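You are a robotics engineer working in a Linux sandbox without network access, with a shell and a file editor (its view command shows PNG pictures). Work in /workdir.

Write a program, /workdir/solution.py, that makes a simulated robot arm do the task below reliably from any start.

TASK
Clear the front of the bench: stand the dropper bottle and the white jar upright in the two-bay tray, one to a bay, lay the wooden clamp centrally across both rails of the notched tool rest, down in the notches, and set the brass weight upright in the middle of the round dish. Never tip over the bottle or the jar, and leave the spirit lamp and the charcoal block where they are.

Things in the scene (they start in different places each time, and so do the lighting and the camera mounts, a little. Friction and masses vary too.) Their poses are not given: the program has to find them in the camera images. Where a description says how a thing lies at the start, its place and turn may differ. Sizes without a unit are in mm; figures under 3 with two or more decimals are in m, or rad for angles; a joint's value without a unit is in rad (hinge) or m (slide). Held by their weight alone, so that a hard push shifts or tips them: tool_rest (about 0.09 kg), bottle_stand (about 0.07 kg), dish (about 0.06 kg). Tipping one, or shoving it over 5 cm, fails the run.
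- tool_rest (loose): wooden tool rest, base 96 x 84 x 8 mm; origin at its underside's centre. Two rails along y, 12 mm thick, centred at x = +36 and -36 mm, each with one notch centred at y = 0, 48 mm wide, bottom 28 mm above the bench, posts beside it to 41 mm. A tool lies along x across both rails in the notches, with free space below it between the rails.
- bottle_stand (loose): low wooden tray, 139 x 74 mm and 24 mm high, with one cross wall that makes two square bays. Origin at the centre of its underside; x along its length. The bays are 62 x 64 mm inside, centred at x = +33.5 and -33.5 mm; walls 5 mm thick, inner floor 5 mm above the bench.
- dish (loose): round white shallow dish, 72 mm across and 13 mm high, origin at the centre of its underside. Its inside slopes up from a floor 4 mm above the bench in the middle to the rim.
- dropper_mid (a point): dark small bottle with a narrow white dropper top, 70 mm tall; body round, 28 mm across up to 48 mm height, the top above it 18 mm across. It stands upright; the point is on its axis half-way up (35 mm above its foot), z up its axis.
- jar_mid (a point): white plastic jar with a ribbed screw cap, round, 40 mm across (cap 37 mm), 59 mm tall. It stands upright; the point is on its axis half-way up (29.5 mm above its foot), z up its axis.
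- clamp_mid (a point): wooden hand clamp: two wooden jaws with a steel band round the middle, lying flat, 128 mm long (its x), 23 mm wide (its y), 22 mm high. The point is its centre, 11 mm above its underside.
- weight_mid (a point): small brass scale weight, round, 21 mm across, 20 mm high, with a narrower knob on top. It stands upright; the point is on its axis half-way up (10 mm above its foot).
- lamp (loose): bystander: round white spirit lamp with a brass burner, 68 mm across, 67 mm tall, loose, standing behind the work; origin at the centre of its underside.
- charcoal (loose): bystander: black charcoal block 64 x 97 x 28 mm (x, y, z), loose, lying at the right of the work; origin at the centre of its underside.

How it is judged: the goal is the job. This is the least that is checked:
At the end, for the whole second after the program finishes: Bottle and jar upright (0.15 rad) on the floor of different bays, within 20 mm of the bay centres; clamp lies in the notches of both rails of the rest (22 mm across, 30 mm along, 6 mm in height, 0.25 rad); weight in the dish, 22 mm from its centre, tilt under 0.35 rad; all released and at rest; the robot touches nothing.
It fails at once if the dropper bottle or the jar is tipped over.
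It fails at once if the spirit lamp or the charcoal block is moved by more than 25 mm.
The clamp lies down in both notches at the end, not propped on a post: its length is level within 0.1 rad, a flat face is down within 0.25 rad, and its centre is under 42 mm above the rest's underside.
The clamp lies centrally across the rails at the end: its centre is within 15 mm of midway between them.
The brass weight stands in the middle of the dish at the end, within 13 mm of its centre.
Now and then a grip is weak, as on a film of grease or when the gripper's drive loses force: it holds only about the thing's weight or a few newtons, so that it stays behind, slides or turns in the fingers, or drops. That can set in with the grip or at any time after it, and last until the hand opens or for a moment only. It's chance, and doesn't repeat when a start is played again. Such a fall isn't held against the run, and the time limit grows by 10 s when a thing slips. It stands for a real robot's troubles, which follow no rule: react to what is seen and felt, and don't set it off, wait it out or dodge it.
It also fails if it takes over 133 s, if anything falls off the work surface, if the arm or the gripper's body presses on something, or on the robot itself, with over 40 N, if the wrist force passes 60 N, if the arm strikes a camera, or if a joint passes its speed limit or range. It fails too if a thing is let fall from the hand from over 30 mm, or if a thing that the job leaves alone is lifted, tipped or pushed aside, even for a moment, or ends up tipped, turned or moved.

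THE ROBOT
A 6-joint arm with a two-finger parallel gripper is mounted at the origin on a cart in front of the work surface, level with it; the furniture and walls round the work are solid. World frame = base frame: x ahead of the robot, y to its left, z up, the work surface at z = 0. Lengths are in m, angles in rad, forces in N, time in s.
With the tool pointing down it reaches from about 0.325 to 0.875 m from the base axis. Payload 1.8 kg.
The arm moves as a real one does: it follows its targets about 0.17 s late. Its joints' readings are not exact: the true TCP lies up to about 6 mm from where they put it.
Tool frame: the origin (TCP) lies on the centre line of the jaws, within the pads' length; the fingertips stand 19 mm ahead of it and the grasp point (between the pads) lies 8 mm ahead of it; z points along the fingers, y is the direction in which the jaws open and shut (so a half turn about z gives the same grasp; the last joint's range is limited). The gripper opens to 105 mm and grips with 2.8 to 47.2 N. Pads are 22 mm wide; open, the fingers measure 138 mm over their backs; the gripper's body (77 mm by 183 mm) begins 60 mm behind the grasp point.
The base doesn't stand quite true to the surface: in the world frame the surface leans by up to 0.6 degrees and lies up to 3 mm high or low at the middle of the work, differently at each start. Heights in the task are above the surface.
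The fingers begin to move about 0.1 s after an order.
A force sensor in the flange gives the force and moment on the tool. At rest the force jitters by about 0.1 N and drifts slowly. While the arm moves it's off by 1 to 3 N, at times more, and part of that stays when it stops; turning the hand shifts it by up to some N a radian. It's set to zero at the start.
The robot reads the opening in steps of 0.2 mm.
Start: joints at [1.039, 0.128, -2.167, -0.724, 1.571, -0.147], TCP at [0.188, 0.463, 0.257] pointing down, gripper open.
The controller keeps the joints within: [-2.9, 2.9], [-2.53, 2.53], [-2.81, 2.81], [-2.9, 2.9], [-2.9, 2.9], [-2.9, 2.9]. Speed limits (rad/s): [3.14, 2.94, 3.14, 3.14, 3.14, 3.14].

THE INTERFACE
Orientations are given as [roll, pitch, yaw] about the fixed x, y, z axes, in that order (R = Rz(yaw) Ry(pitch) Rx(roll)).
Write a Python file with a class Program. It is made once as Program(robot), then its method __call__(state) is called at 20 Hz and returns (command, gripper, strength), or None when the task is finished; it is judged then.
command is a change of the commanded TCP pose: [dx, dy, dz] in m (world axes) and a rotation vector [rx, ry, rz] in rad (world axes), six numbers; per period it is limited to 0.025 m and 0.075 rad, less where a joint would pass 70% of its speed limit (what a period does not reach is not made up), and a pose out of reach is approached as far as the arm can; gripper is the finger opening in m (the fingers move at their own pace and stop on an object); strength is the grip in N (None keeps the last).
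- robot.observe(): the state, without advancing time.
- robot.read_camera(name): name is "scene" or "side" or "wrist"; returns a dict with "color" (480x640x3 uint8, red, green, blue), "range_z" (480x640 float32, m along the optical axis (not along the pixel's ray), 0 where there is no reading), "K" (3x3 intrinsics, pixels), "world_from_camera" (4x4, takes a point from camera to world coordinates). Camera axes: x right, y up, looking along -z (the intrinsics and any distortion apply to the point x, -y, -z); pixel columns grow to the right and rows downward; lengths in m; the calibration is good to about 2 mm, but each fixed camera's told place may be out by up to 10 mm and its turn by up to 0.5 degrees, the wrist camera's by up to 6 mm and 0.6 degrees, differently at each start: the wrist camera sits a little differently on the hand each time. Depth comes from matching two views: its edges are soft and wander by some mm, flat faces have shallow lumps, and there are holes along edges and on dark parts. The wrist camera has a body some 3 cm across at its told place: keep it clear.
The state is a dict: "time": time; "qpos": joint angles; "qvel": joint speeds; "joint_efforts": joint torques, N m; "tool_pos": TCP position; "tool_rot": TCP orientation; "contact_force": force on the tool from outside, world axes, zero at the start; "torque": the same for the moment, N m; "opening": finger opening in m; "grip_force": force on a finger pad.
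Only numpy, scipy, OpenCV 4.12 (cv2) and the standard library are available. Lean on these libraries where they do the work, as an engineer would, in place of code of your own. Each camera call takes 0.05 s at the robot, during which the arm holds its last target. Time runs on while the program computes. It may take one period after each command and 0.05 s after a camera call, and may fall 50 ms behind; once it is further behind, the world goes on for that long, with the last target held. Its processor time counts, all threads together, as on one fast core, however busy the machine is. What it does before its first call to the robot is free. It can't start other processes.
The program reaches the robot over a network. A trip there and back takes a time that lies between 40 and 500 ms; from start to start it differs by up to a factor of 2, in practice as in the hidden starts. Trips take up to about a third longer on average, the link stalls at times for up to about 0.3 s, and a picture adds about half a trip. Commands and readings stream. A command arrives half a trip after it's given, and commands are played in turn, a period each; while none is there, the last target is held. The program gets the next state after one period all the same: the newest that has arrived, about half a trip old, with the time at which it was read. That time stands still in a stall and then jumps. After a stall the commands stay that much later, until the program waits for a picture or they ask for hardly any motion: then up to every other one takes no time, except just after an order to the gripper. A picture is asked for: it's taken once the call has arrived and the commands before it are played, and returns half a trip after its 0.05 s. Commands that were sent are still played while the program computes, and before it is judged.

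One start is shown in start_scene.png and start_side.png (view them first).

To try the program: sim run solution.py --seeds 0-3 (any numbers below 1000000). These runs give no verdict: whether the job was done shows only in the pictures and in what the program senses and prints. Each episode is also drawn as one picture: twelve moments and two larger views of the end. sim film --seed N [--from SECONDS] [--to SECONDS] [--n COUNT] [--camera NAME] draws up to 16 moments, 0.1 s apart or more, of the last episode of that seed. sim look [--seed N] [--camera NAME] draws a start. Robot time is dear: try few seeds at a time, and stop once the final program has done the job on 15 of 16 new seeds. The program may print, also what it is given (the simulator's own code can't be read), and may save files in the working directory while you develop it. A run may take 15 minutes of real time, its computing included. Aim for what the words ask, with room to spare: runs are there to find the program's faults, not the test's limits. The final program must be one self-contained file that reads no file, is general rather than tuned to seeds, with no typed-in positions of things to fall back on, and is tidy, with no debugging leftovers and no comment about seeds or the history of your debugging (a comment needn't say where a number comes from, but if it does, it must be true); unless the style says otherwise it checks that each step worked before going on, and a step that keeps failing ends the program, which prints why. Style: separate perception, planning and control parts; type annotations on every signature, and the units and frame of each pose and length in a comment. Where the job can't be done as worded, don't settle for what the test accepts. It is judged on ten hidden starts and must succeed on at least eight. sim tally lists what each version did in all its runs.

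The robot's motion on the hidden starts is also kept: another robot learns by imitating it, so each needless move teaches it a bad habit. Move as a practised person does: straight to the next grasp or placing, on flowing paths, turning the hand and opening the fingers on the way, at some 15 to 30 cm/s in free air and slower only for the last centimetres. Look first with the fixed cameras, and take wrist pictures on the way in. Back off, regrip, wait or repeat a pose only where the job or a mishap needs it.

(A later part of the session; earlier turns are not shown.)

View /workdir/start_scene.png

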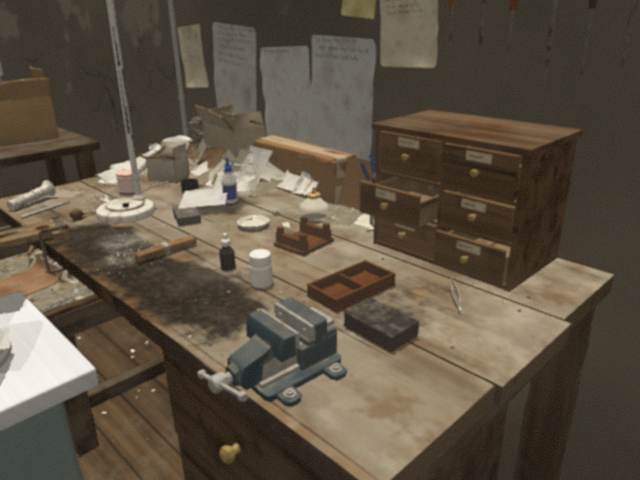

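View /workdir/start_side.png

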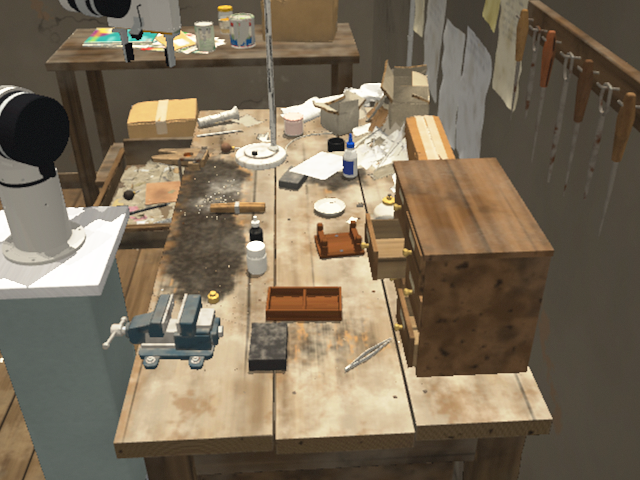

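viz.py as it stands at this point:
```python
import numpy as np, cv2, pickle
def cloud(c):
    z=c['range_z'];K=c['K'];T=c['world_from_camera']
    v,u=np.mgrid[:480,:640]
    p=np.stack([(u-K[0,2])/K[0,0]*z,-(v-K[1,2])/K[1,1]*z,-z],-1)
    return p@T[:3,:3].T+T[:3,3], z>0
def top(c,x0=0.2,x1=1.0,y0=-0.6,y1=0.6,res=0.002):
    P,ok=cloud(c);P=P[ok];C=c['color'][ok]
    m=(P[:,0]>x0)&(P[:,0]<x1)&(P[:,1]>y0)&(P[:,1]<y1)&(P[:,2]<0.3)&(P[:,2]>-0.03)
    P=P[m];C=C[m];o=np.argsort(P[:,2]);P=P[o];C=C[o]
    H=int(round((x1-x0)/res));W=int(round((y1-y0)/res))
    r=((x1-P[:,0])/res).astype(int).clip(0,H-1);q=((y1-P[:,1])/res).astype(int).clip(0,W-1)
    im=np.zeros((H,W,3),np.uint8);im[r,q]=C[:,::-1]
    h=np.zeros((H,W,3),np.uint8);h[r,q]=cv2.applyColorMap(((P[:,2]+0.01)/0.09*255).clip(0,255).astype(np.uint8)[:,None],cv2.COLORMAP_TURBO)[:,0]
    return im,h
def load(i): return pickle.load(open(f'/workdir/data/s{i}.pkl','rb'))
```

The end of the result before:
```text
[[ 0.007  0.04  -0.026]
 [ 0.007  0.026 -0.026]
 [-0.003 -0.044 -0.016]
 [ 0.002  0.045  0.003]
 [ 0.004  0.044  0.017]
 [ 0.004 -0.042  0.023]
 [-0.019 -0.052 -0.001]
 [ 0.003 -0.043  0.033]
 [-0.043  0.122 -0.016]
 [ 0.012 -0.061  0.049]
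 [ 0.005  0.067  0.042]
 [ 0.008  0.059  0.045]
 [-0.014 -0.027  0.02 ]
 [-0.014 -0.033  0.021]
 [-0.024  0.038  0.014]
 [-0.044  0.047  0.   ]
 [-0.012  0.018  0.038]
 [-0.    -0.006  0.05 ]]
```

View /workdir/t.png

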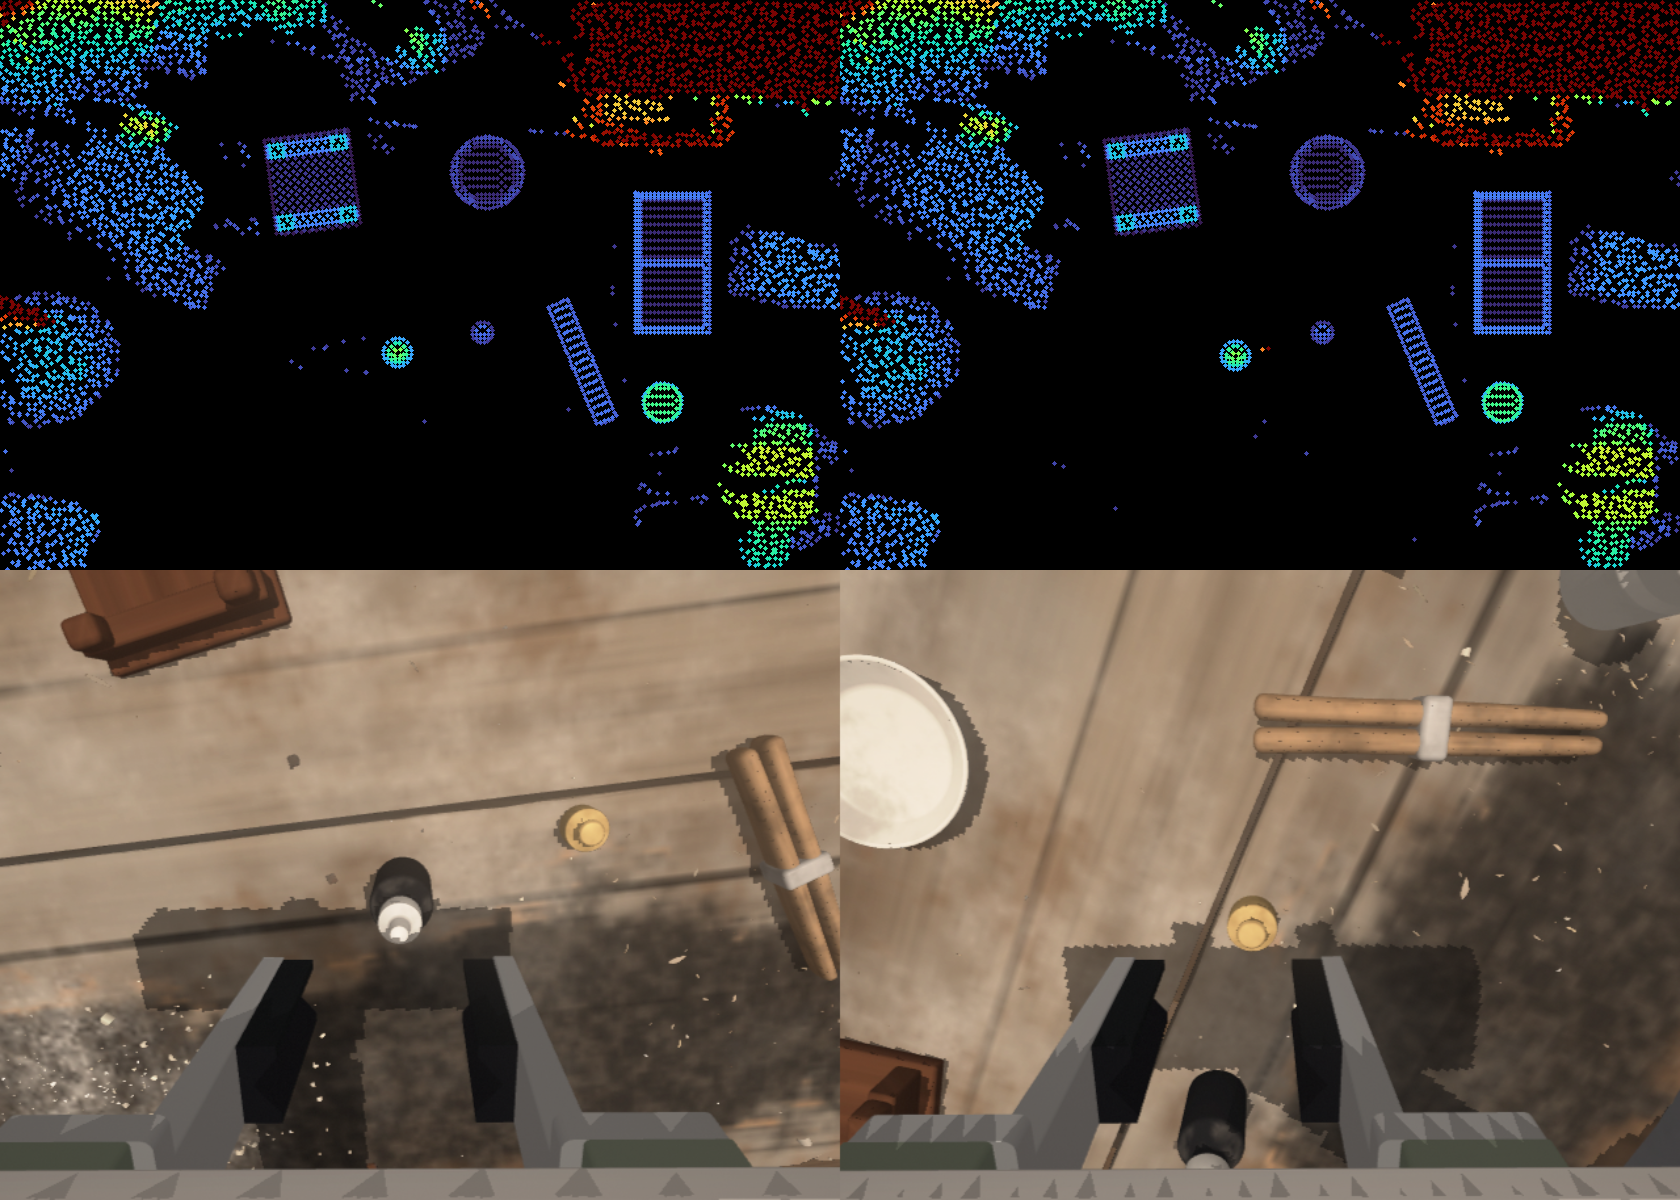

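```bash
cd /workdir; sim film --seed 0 --from 8.0 --to 9.5 --n 6 --camera side; sim look --seed 0 --camera foo; cat > survey2.py <<'E'
import numpy as np, pickle, time, os
from scipy.spatial.transform import Rotation as Ro
class Program:
    def __init__(s, robot):
        s.r=robot; s.st=robot.observe(); s.p=s.st['tool_pos'].copy(); s.R=Ro.from_euler('xyz',s.st['tool_rot'])
        s.d={'pics':[],'log':[]}; s.g=s.run(); s.op=0.105
    def go(s,p,yaw,pitch,T):
        p=np.array(p);R=Ro.from_euler('xyz',[np.pi,pitch,yaw]); p0=s.p.copy(); rv=(R*s.R.inv()).as_rotvec(); n=int(T*20); last=0
        for i in range(1,n+1):
            u=i/n; u=u*u*(3-2*u); d=u-last; last=u
            s.p=s.p+(p-p0)*d
            yield np.r_[(p-p0)*d,rv*d]
        s.R=R
        for i in range(4): yield np.zeros(6)
    def pic(s):
        c=s.r.read_camera('wrist'); c['state']=s.r.observe(); c['cmd']=s.p.copy(); s.d['pics'].append(c)
        pickle.dump(s.d,open(f'/workdir/data/up.pkl','wb'))
    def run(s):
        yield from s.go([0.36,0.1,0.22],0.3,0,2)
        yield from s.go([0.48,-0.1,0.2],0.0,0,1.5)
        yield from s.go([0.55,-0.08,0.2],1.0,-0.8,2)
        yield from s.go([0.55,0.0,0.25],1.3,-1.5,2); s.pic()
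        yield from s.go([0.55,0.0,0.30],1.4,-2.1,2); s.pic()
        yield from s.go([0.55,-0.03,0.33],1.7,-2.5,2); s.pic()
    def __call__(s,state):
        s.st=state
        s.d['log'].append((dict(state),s.p.copy(),s.op))
        try: return next(s.g),s.op,10
        except StopIteration: return None
E
ls pics
```

```bash
cd /workdir; cat > kin.py <<'E'
import numpy as np,pickle,glob
from scipy.optimize import least_squares
from scipy.spatial.transform import Rotation as Ro
S=[s for k in range(1) for s,_,_ in pickle.load(open(f'data/w{k}.pkl','rb'))['log']]+[t[0] for t in pickle.load(open(sorted(glob.glob('runs/*.pkl'))[0],'rb'))['ticks']]
q=np.array([s['qpos'] for s in S]);P=np.array([s['tool_pos'] for s in S])
def fk(w,q):
    h,a,b,c,d,e=w;t1=q[:,1];t2=t1-q[:,2];t3=t2+q[:,3]
    r=a*np.sin(t1)+b*np.sin(t2)+c*np.sin(t3);z=h+a*np.cos(t1)+b*np.cos(t2)+c*np.cos(t3)
    return np.c_[r*np.cos(q[:,0])-d*np.sin(q[:,0]),r*np.sin(q[:,0])+d*np.cos(q[:,0]),z]
r=least_squares(lambda w:(fk(w,q)-P).ravel(),[0,.4,.4,.15,.07,0]);print(r.x,np.abs(r.fun).max())
E
python3 kin.py
```

```text
picture: /workdir/pics/part_0_0.png
film_15_0.png
film_15_1.png
film_15_2.png
film_17_0.png
film_17_1.png
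part_0_0.png
refused: cameras: scene, side, wrist
```

```text
[0.08134856 0.39209796 0.32126081 0.20469378 0.07308519 0.        ] 0.0030542968079692034
```

View /workdir/pics/part_0_0.png

```bash
cd /workdir; sim run survey2.py --seeds 0; python3 -c "
from viz import *
np.set_printoptions(precision=3,suppress=True,linewidth=250)
d=pickle.load(open('data/up.pkl','rb'))
cv2.imwrite('t.png',np.hstack([c['color'][...,::-1] for c in d['pics']]))
for c in d['pics']: print(c['state']['tool_pos'],c['state']['tool_rot'],c['state']['qpos'])
"
```

View /workdir/t.png

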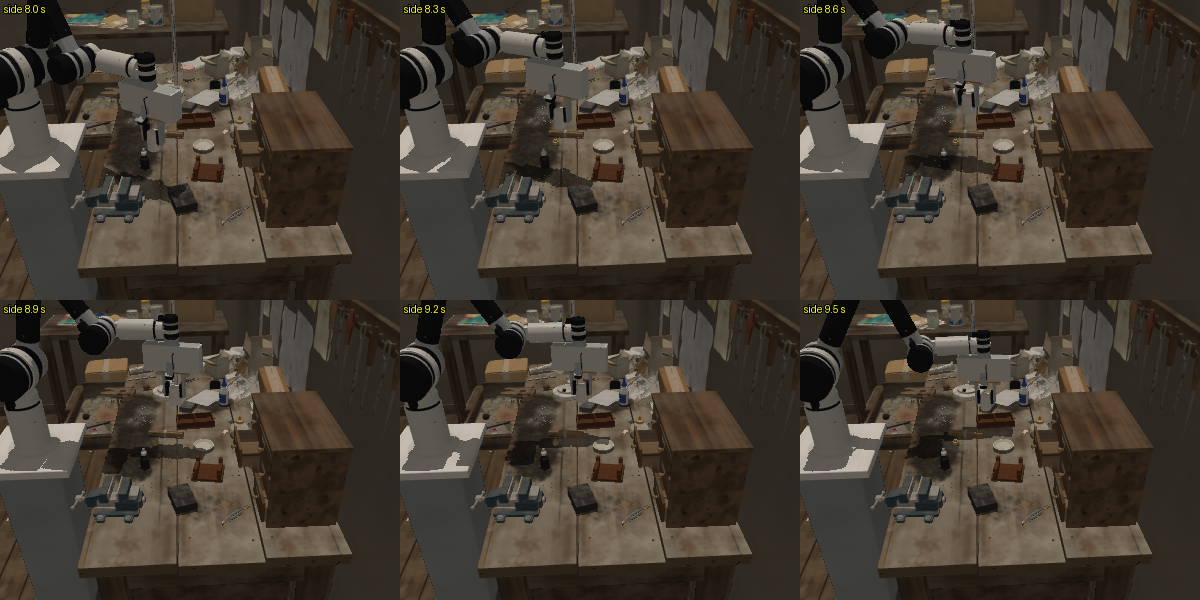

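```text
seed 0: ran (14.75 s)
  peaks (forces smoothed over 0.04 s; joint_speed as a share of its limit): {'wrist_N': 0.85, 'joint_speed': 0.63}
seed 0 drawn, picture: /workdir/pics/film_18_0.png
1 run
[ 0.55  -0.004  0.252] [ 3.1   -1.501  1.334] [-0.509  0.502 -1.593  0.748  2.9   -2.855]
[0.562 0.024 0.305] [-1.737 -1.424 -0.042] [-0.446  0.58  -1.287  1.173  2.9   -2.899]
[0.564 0.    0.338] [-1.459 -1.27  -0.02 ] [-0.445  0.871 -0.688  1.648  2.609 -2.899]
```

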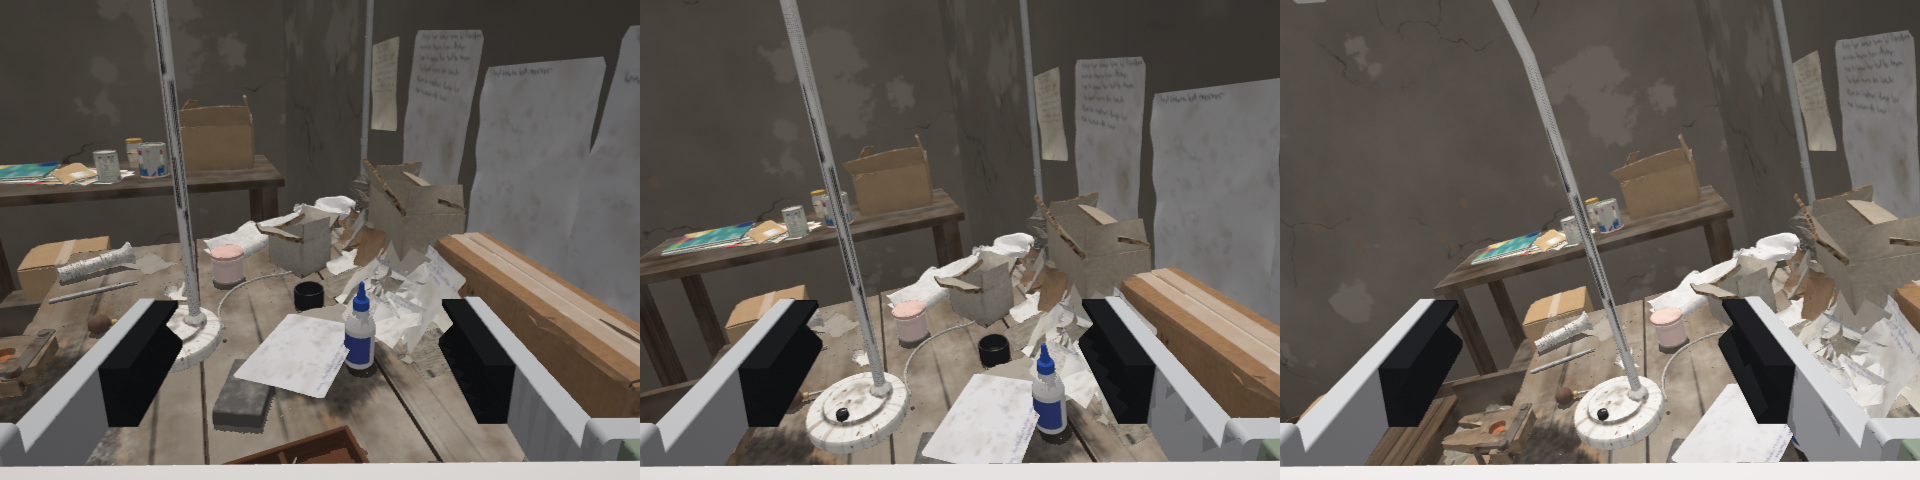

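```bash
cd /workdir; cat > kin.py <<'E'
import numpy as np,pickle,glob
from scipy.optimize import least_squares
from scipy.spatial.transform import Rotation as Ro
def fk(w,q):
    h,a,b,c,d,L=w;t1=q[:,1];t2=t1-q[:,2];t3=t2+q[:,3];o=0*t1
    u=np.c_[np.sin(t3),o,np.cos(t3)];n=np.c_[np.cos(t3),o,-np.sin(t3)];y=np.c_[o,o+1,o]
    z=np.sin(q[:,4:5])*n-np.cos(q[:,4:5])*y;x=np.cos(q[:,5:6])*u+np.sin(q[:,5:6])*np.cross(z,u)
    p=np.c_[a*np.sin(t1)+b*np.sin(t2),o+d,h+a*np.cos(t1)+b*np.cos(t2)]+c*u+L*z
    Rz=Ro.from_euler('z',q[:,0]);return Rz.apply(p),Rz*Ro.from_matrix(np.stack([x,np.cross(z,x),z],-1))
if __name__=='__main__':
    S=[s for f in('w0','up') for s,_,_ in pickle.load(open(f'data/{f}.pkl','rb'))['log']]
    q=np.array([s['qpos'] for s in S]);P=np.array([s['tool_pos'] for s in S]);R=Ro.from_euler('xyz',[s['tool_rot'] for s in S])
    r=least_squares(lambda w:(fk(w,q)[0]-P).ravel(),[0.3,.4,.4,.15,.07,0.2]);print(r.x,np.abs(r.fun).max(),(fk(r.x,q)[1]*R.inv()).magnitude().max())
E
python3 kin.py
```

```text
[0.27699 0.39367 0.32117 0.20375 0.0731  0.19718] 1.7200243833392914e-11 1.2827761084789717e-15
```

```bash
cd /workdir; (sed -n '1,/Rz=Ro/p' kin.py; cat <<'E'
W=[0.27699,0.39367,0.32117,0.20375,0.0731,0.19718]
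class Program:
    def __init__(s, robot):
        s.r=robot; s.st=robot.observe(); s.q=s.st['qpos'].copy(); s.d={'pics':[]}; s.g=s.run()
    def go(s,q,T):
        n=int(T*20);u=np.linspace(0,1,n+1);u=u*u*(3-2*u);Q=s.q+(np.array(q)-s.q)*u[:,None];p,R=fk(W,Q);s.q=Q[-1]
        for i in range(n): yield np.r_[p[i+1]-p[i],(R[i+1]*R[i].inv()).as_rotvec()]
        for i in range(4): yield np.zeros(6)
    def pic(s):
        c=s.r.read_camera('wrist'); c['state']=s.r.observe(); s.d['pics'].append(c)
        pickle.dump(s.d,open(f'/workdir/data/up2.pkl','wb'))
    def run(s):
        yield from s.go([-0.4,0.13,-2.1,-0.66,1.57,-0.3],2.5)
        yield from s.go([-0.6,0.65,-1.0,1.0,2.1,-0.3],3)
        yield from s.go([-0.6,0.7,-0.9,2.1,2.2,-0.3],2); s.pic()
        yield from s.go([-0.6,0.7,-0.9,2.1,2.2,-2.4],2.5); s.pic()
        yield from s.go([-0.6,0.7,-0.9,2.1,1.75,-2.7],1); s.pic()
        for n in('scene','side'): s.d[n]=s.r.read_camera(n)
        s.pic()
    def __call__(s,state):
        try: return next(s.g),0.105,10
        except StopIteration: return None
E
) > survey3.py; sim run survey3.py --seeds 0; python3 -c "
from viz import *
np.set_printoptions(precision=3,suppress=True,linewidth=250)
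d=pickle.load(open('data/up2.pkl','rb'))
cv2.imwrite('t.png',np.hstack([c['color'][...,::-1] for c in d['pics'][:3]]))
for c in d['pics']: print(c['state']['tool_pos'],c['state']['tool_rot'],c['state']['qpos'])
"
```

View /workdir/t.png

```text
seed 0: ran (14.73 s)
  peaks (forces smoothed over 0.04 s; joint_speed as a share of its limit): {'wrist_N': 5.47, 'joint_speed': 0.39}
seed 0 drawn, picture: /workdir/pics/film_19_0.png
1 run
[ 0.381 -0.031  0.481] [0.109 1.128 1.953] [-0.599  0.699 -0.897  2.101  2.201 -0.299]
[ 0.381 -0.031  0.481] [-1.082 -0.427  0.043] [-0.599  0.7   -0.896  2.103  2.202 -2.4  ]
[ 0.311 -0.081  0.499] [-0.711 -0.811  0.058] [-0.599  0.701 -0.896  2.103  1.754 -2.7  ]
[ 0.311 -0.081  0.499] [-0.708 -0.811  0.056] [-0.599  0.701 -0.898  2.103  1.752 -2.701]
```

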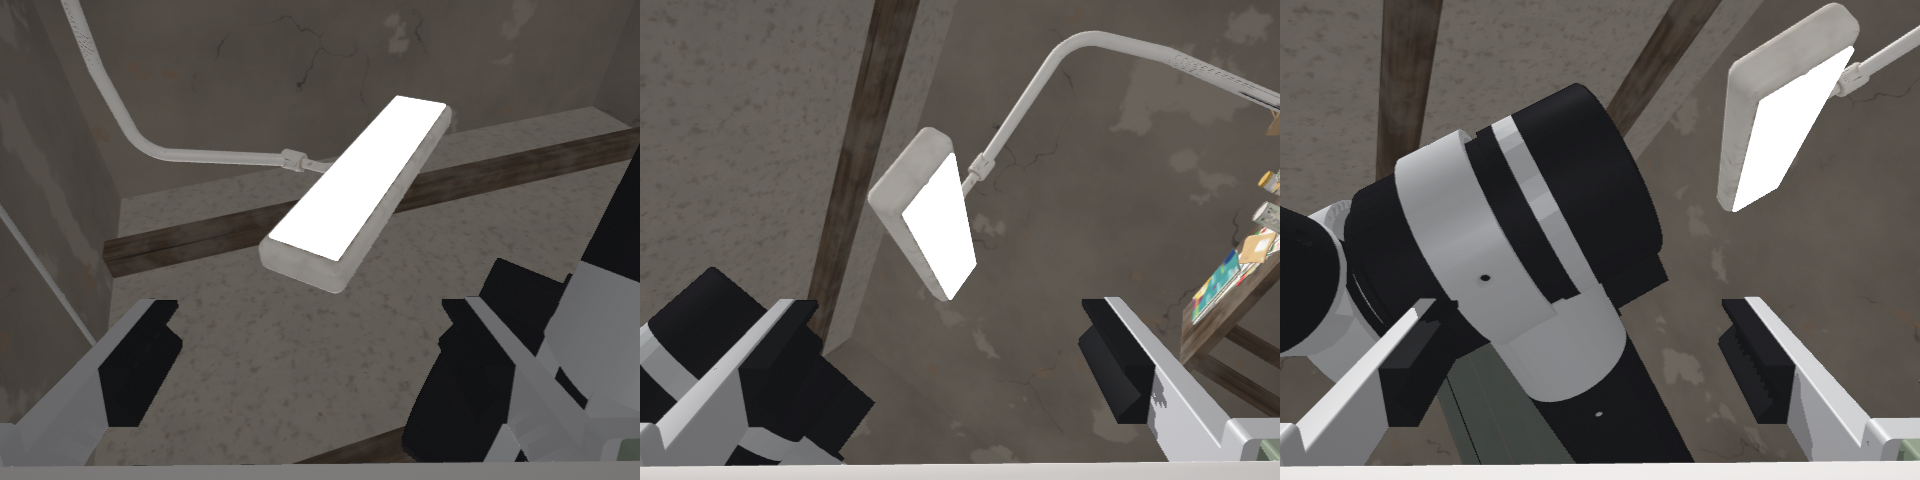

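```bash
cd /workdir; cat > a7.py <<'E'
from viz import *
from scipy.spatial.transform import Rotation as Ro
np.set_printoptions(precision=3,suppress=True,linewidth=250)
d=pickle.load(open('data/up2.pkl','rb'))
Ps=[];Cs=[]
for c in d['pics']:
    P,ok=cloud(c);z=c['range_z'];j=cv2.dilate(z,np.ones((5,5)))-cv2.erode(z,np.ones((5,5)));ok&=(j<0.03)&(z>0.19);Ps.append(P[ok]);Cs.append(c['color'][ok])
P=np.vstack(Ps);C=np.vstack(Cs)[:,::-1];m=(P[:,2]>0.35)&(P[:,2]<0.85)&(P[:,0]>-0.1)&(P[:,0]<0.6)&(P[:,1]>-0.35)&(P[:,1]<0.45);P=P[m];C=C[m]
def pl(a,b,a0,b0,C):
    im=np.full((700,800,3),(230,255,230),np.uint8);im[::50]=(200,200,255);im[:,::50]=(200,200,255)
    im[(699-(b-b0)*1000).astype(int).clip(0,699),((a-a0)*1000).astype(int).clip(0,799)]=C*0.8;return im
lamp=(P[:,1]>0.03)&(P[:,0]>0.15)
A=Ro.from_euler('z',0.599).apply(P[~lamp])
cv2.imwrite('t.png',np.vstack([np.hstack([pl(P[:,1],P[:,0],-0.35,-0.1,C),pl(P[:,1],P[:,2],-0.35,0.3,C)]),np.hstack([pl(A[:,0],A[:,1],-0.1,-0.35,C[~lamp]),pl(A[:,0],A[:,2],-0.1,0.3,C[~lamp])])]))
H=P[lamp&(P[:,0]<0.36)&(P[:,2]>0.5)];print(H.min(0),H.max(0),cv2.minAreaRect((H[:,:2]*1000).astype(np.float32)),cv2.boxPoints(cv2.minAreaRect((H[:,:2]*1000).astype(np.float32))))
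print('elbow',0.39367*np.sin(.7),0.277+0.39367*np.cos(.7))
np.save('data/lamp.npy',P[lamp]);np.save('data/arm.npy',A)
E
python3 a7.py
```

View /workdir/t.png

```text
[0.15  0.096 0.586] [0.36  0.362 0.629] ((254.9962158203125, 229.4058074951172), (209.95828247070312, 265.969482421875), 0.008734104223549366) [[149.997 362.375]
 [150.037  96.405]
 [359.996  96.437]
 [359.955 362.407]]
elbow 0.25360917693486185 0.5780954238682846
```

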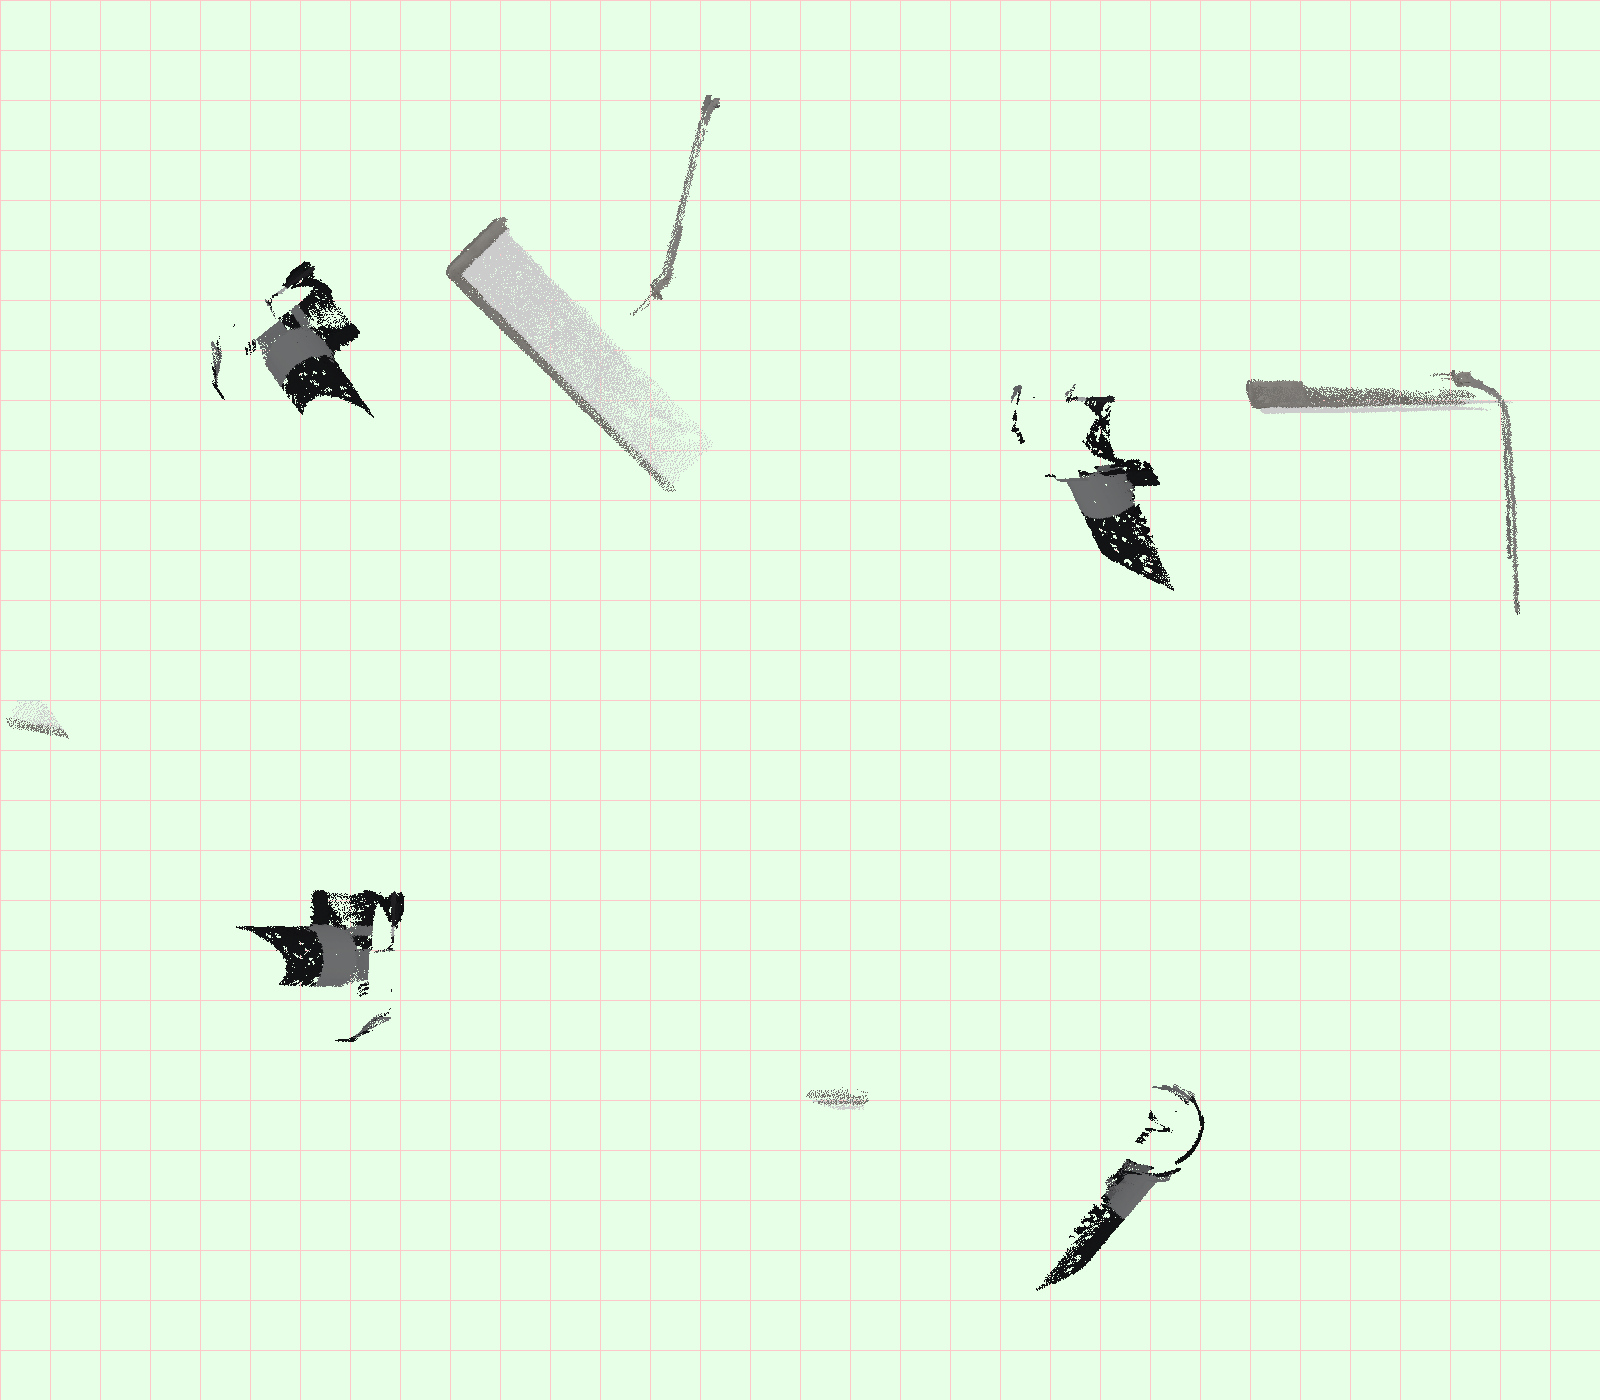

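```bash
cd /workdir; (sed -n '1,/Rz=Ro/p' kin.py; cat <<'E'
W=[0.27699,0.39367,0.32117,0.20375,0.0731,0.19718]
def Q(a,b): return np.array([a,b,b-2.85,0.95-2.85,1.571,0])
class Program:
    def __init__(s, robot):
        s.r=robot; s.st=robot.observe(); s.q=s.st['qpos'].copy(); s.g=s.run(); s.f=open('/workdir/data/probe.txt','w'); s.tag=0
    def go(s,q,T,lin=False,stop=None):
        n=int(T*20);u=np.linspace(0,1,n+1);u=u if lin else u*u*(3-2*u);Q=s.q+(np.array(q)-s.q)*u[:,None];p,R=fk(W,Q)
        for i in range(n):
            if stop and stop(): return
            s.q=Q[i+1]; yield np.r_[p[i+1]-p[i],(R[i+1]*R[i].inv()).as_rotvec()]
    def run(s):
        yield from s.go(Q(0.3,0.3),2.5)
        for k,(a,b) in enumerate(((0.1,0.47),(-0.12,0.55),(-0.24,0.6))):
            yield from s.go(Q(a,b),1.0)
            H=[];s.tag=k+1
            def stop():
                H.append(s.st['joint_efforts'][1])
                return len(H)>30 and abs(np.mean(H[-2:])-np.mean(H[-14:-6]))>2.0
            yield from s.go(Q(a,0.92),(0.92-b)/0.04,True,stop)
            s.tag=-k-1
            yield from s.go(Q(a,s.q[1]-0.03),0.2,True)
            yield from s.go(Q(a,b),0.8)
            s.tag=0
    def __call__(s,state):
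        s.st=state
        print(s.tag,'%.2f'%state['time'],'%.4f'%s.q[1],*np.round(state['qpos'][:2],4),*np.round(state['joint_efforts'][:3],2),file=s.f,flush=True)
        try: return next(s.g),0.105,10
        except StopIteration: return None
E
) > probe.py; sim run probe.py --seeds 0; awk '$1!=0 && NR%4==0' data/probe.txt; python3 -c "
import pickle,glob
L=pickle.load(open(sorted(glob.glob('runs/*.pkl'))[0],'rb'))
for s,p,o,b in L['ticks'][-32:]: print('%.2f'%s['time'],(s['tool_pos']-p[:3]).round(4),o,s['opening'],s['grip_force'],s['contact_force'].round(1))"
```

```text
seed 0: stopped at 6.34 s: the arm or the gripper's body pressed on something with over 40 N (arm upper on bench_lamp_c1) (6.34 s)
  peaks (forces smoothed over 0.04 s; joint_speed as a share of its limit): {'wrist_N': 0.72, 'joint_speed': 0.22}
seed 0 drawn, picture: /workdir/pics/film_20_0.png
1 run
1 3.49 0.4720 0.1348 0.4412 -11.34 -6.62 15.14
1 3.70 0.4800 0.1048 0.4669 -8.95 -9.28 14.83
1 3.90 0.4880 0.1016 0.4742 -11.34 -3.2 15.26
1 4.09 0.4960 0.1016 0.4824 -11.59 -4.47 15.22
1 4.29 0.5040 0.1016 0.4909 -12.33 -4.67 15.27
1 4.48 0.5120 0.1016 0.4986 -13.0 -4.82 15.19
1 4.69 0.5200 0.1015 0.507 -13.8 -4.98 15.28
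1 4.90 0.5280 0.1016 0.5153 -14.63 -5.23 15.22
1 5.10 0.5360 0.1001 0.5234 -11.16 -5.44 15.22
1 5.29 0.5440 0.1001 0.531 -9.86 -5.57 15.26
1 5.48 0.5520 0.1001 0.5387 -8.44 -5.78 15.28
1 5.69 0.5600 0.1001 0.5471 -6.71 -6.01 15.25
1 5.90 0.5680 0.1001 0.5554 -5.34 -6.08 15.23
1 6.09 0.5760 0.1001 0.5631 -3.8 -6.29 15.24
6.27 [0.0058 0.0038 0.0948] 0.039 0.038994 0.0 [-8.5  4.8  0.9]
6.31 [0.0061 0.0027 0.0853] 0.039 0.038994 0.0 [-7.9  4.5 -0.1]
6.34 [0.0064 0.0018 0.0774] 0.039 0.038994 0.0 [-9.2  4.8 -0.6]
6.77 [ 0.0036 -0.0002  0.0081] 0.039 0.038994 0.0 [-8.2  4.7  0. ]
6.83 [ 0.0034 -0.0005  0.0133] 0.039 0.038994 0.0 [-8.3  4.9 -0.3]
6.88 [ 0.0034 -0.0007  0.021 ] 0.039 0.038994 0.0 [-8.1  5.4  0.1]
6.92 [ 0.0034 -0.0008  0.0292] 0.039 0.038994 0.0 [-8.4  5.2 -0.1]
6.99 [ 0.003  -0.0007  0.0354] 0.039 0.038994 0.0 [-8.   5.2  0.1]
7.03 [ 0.0029 -0.0007  0.0402] 0.039 0.038994 0.0 [-7.7  5.1  0.1]
7.08 [ 0.0027 -0.0007  0.0435] 0.039 0.038994 0.0 [-8.1  5.1  0.8]
7.14 [ 0.0028 -0.0007  0.0445] 0.039 0.038994 0.0 [-8.1  5.2  0.9]
7.17 [ 0.0026 -0.0006  0.0449] 0.039 0.038994 0.0 [-8.5  5.3  0.3]
7.23 [ 0.0023 -0.0005  0.042 ] 0.039 0.038994 0.0 [-8.1  4.5  0.2]
7.28 [ 0.0019 -0.0004  0.0391] 0.039 0.038994 0.0 [-7.8  4.1  0.3]
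7.33 [ 0.0006 -0.0001  0.032 ] 0.039 0.038994 0.0 [-8.4  4.8  0.6]
7.38 [-0.001   0.0004  0.0245] 0.039 0.038994 0.0 [-8.7  4.7  0.1]
7.43 [-0.0028  0.0009  0.0176] 0.039 0.038994 0.0 [-7.9  5.2  0.1]
7.49 [-0.0045  0.0014  0.011 ] 0.039 0.038994 0.0 [-8.1  4.8  0.2]
7.54 [-0.0053  0.0016  0.0069] 0.039 0.038994 0.0 [-8.9  5.  -0.4]
7.56 [-0.0052  0.0016  0.0059] 0.039 0.038994 0.0 [-8.6  4.7 -0.4]
7.63 [-0.0036  0.0012  0.0032] 0.0 0.038994 0.0 [-8.1  5.1 -0.1]
7.69 [-0.0024  0.0008  0.002 ] 0.0 0.038994 0.0 [-8.2  4.6 -0.1]
7.72 [-0.0018  0.0006  0.0015] 0.0 0.038994 0.0 [-7.8  5.   0.1]
7.78 [-0.0013  0.0003  0.0011] 0.0 0.038994 0.0 [-8.3  4.6  0.2]
7.83 [-0.0008  0.0002  0.0011] 0.0 0.038994 0.0 [-8.4  5.   0.3]
7.88 [-0.0004  0.0001  0.0012] 0.0 0.038994 0.0 [-8.  5. -0.]
7.94 [-0.     -0.      0.0015] 0.0 0.038994 0.0 [-8.   4.8  0.3]
7.97 [ 0.0001 -0.0001  0.0015] 0.0 0.038793 0.0 [-7.8  4.8  0.2]
8.03 [ 0.0002 -0.0001  0.0016] 0.0 0.031356 0.0 [-8.1  4.7  0.2]
8.09 [ 0.0003 -0.0001  0.0017] 0.0 0.021306000000000002 0.0 [-8.2  5.2  0.5]
8.14 [ 0.0004 -0.0001  0.0016] 0.0 0.019698 14.999120272113942 [-8.   5.   0.2]
8.18 [ 0.0004 -0.0002  0.0016] 0.0 0.019698 15.014034889172763 [-8.7  5.1  4. ]
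```

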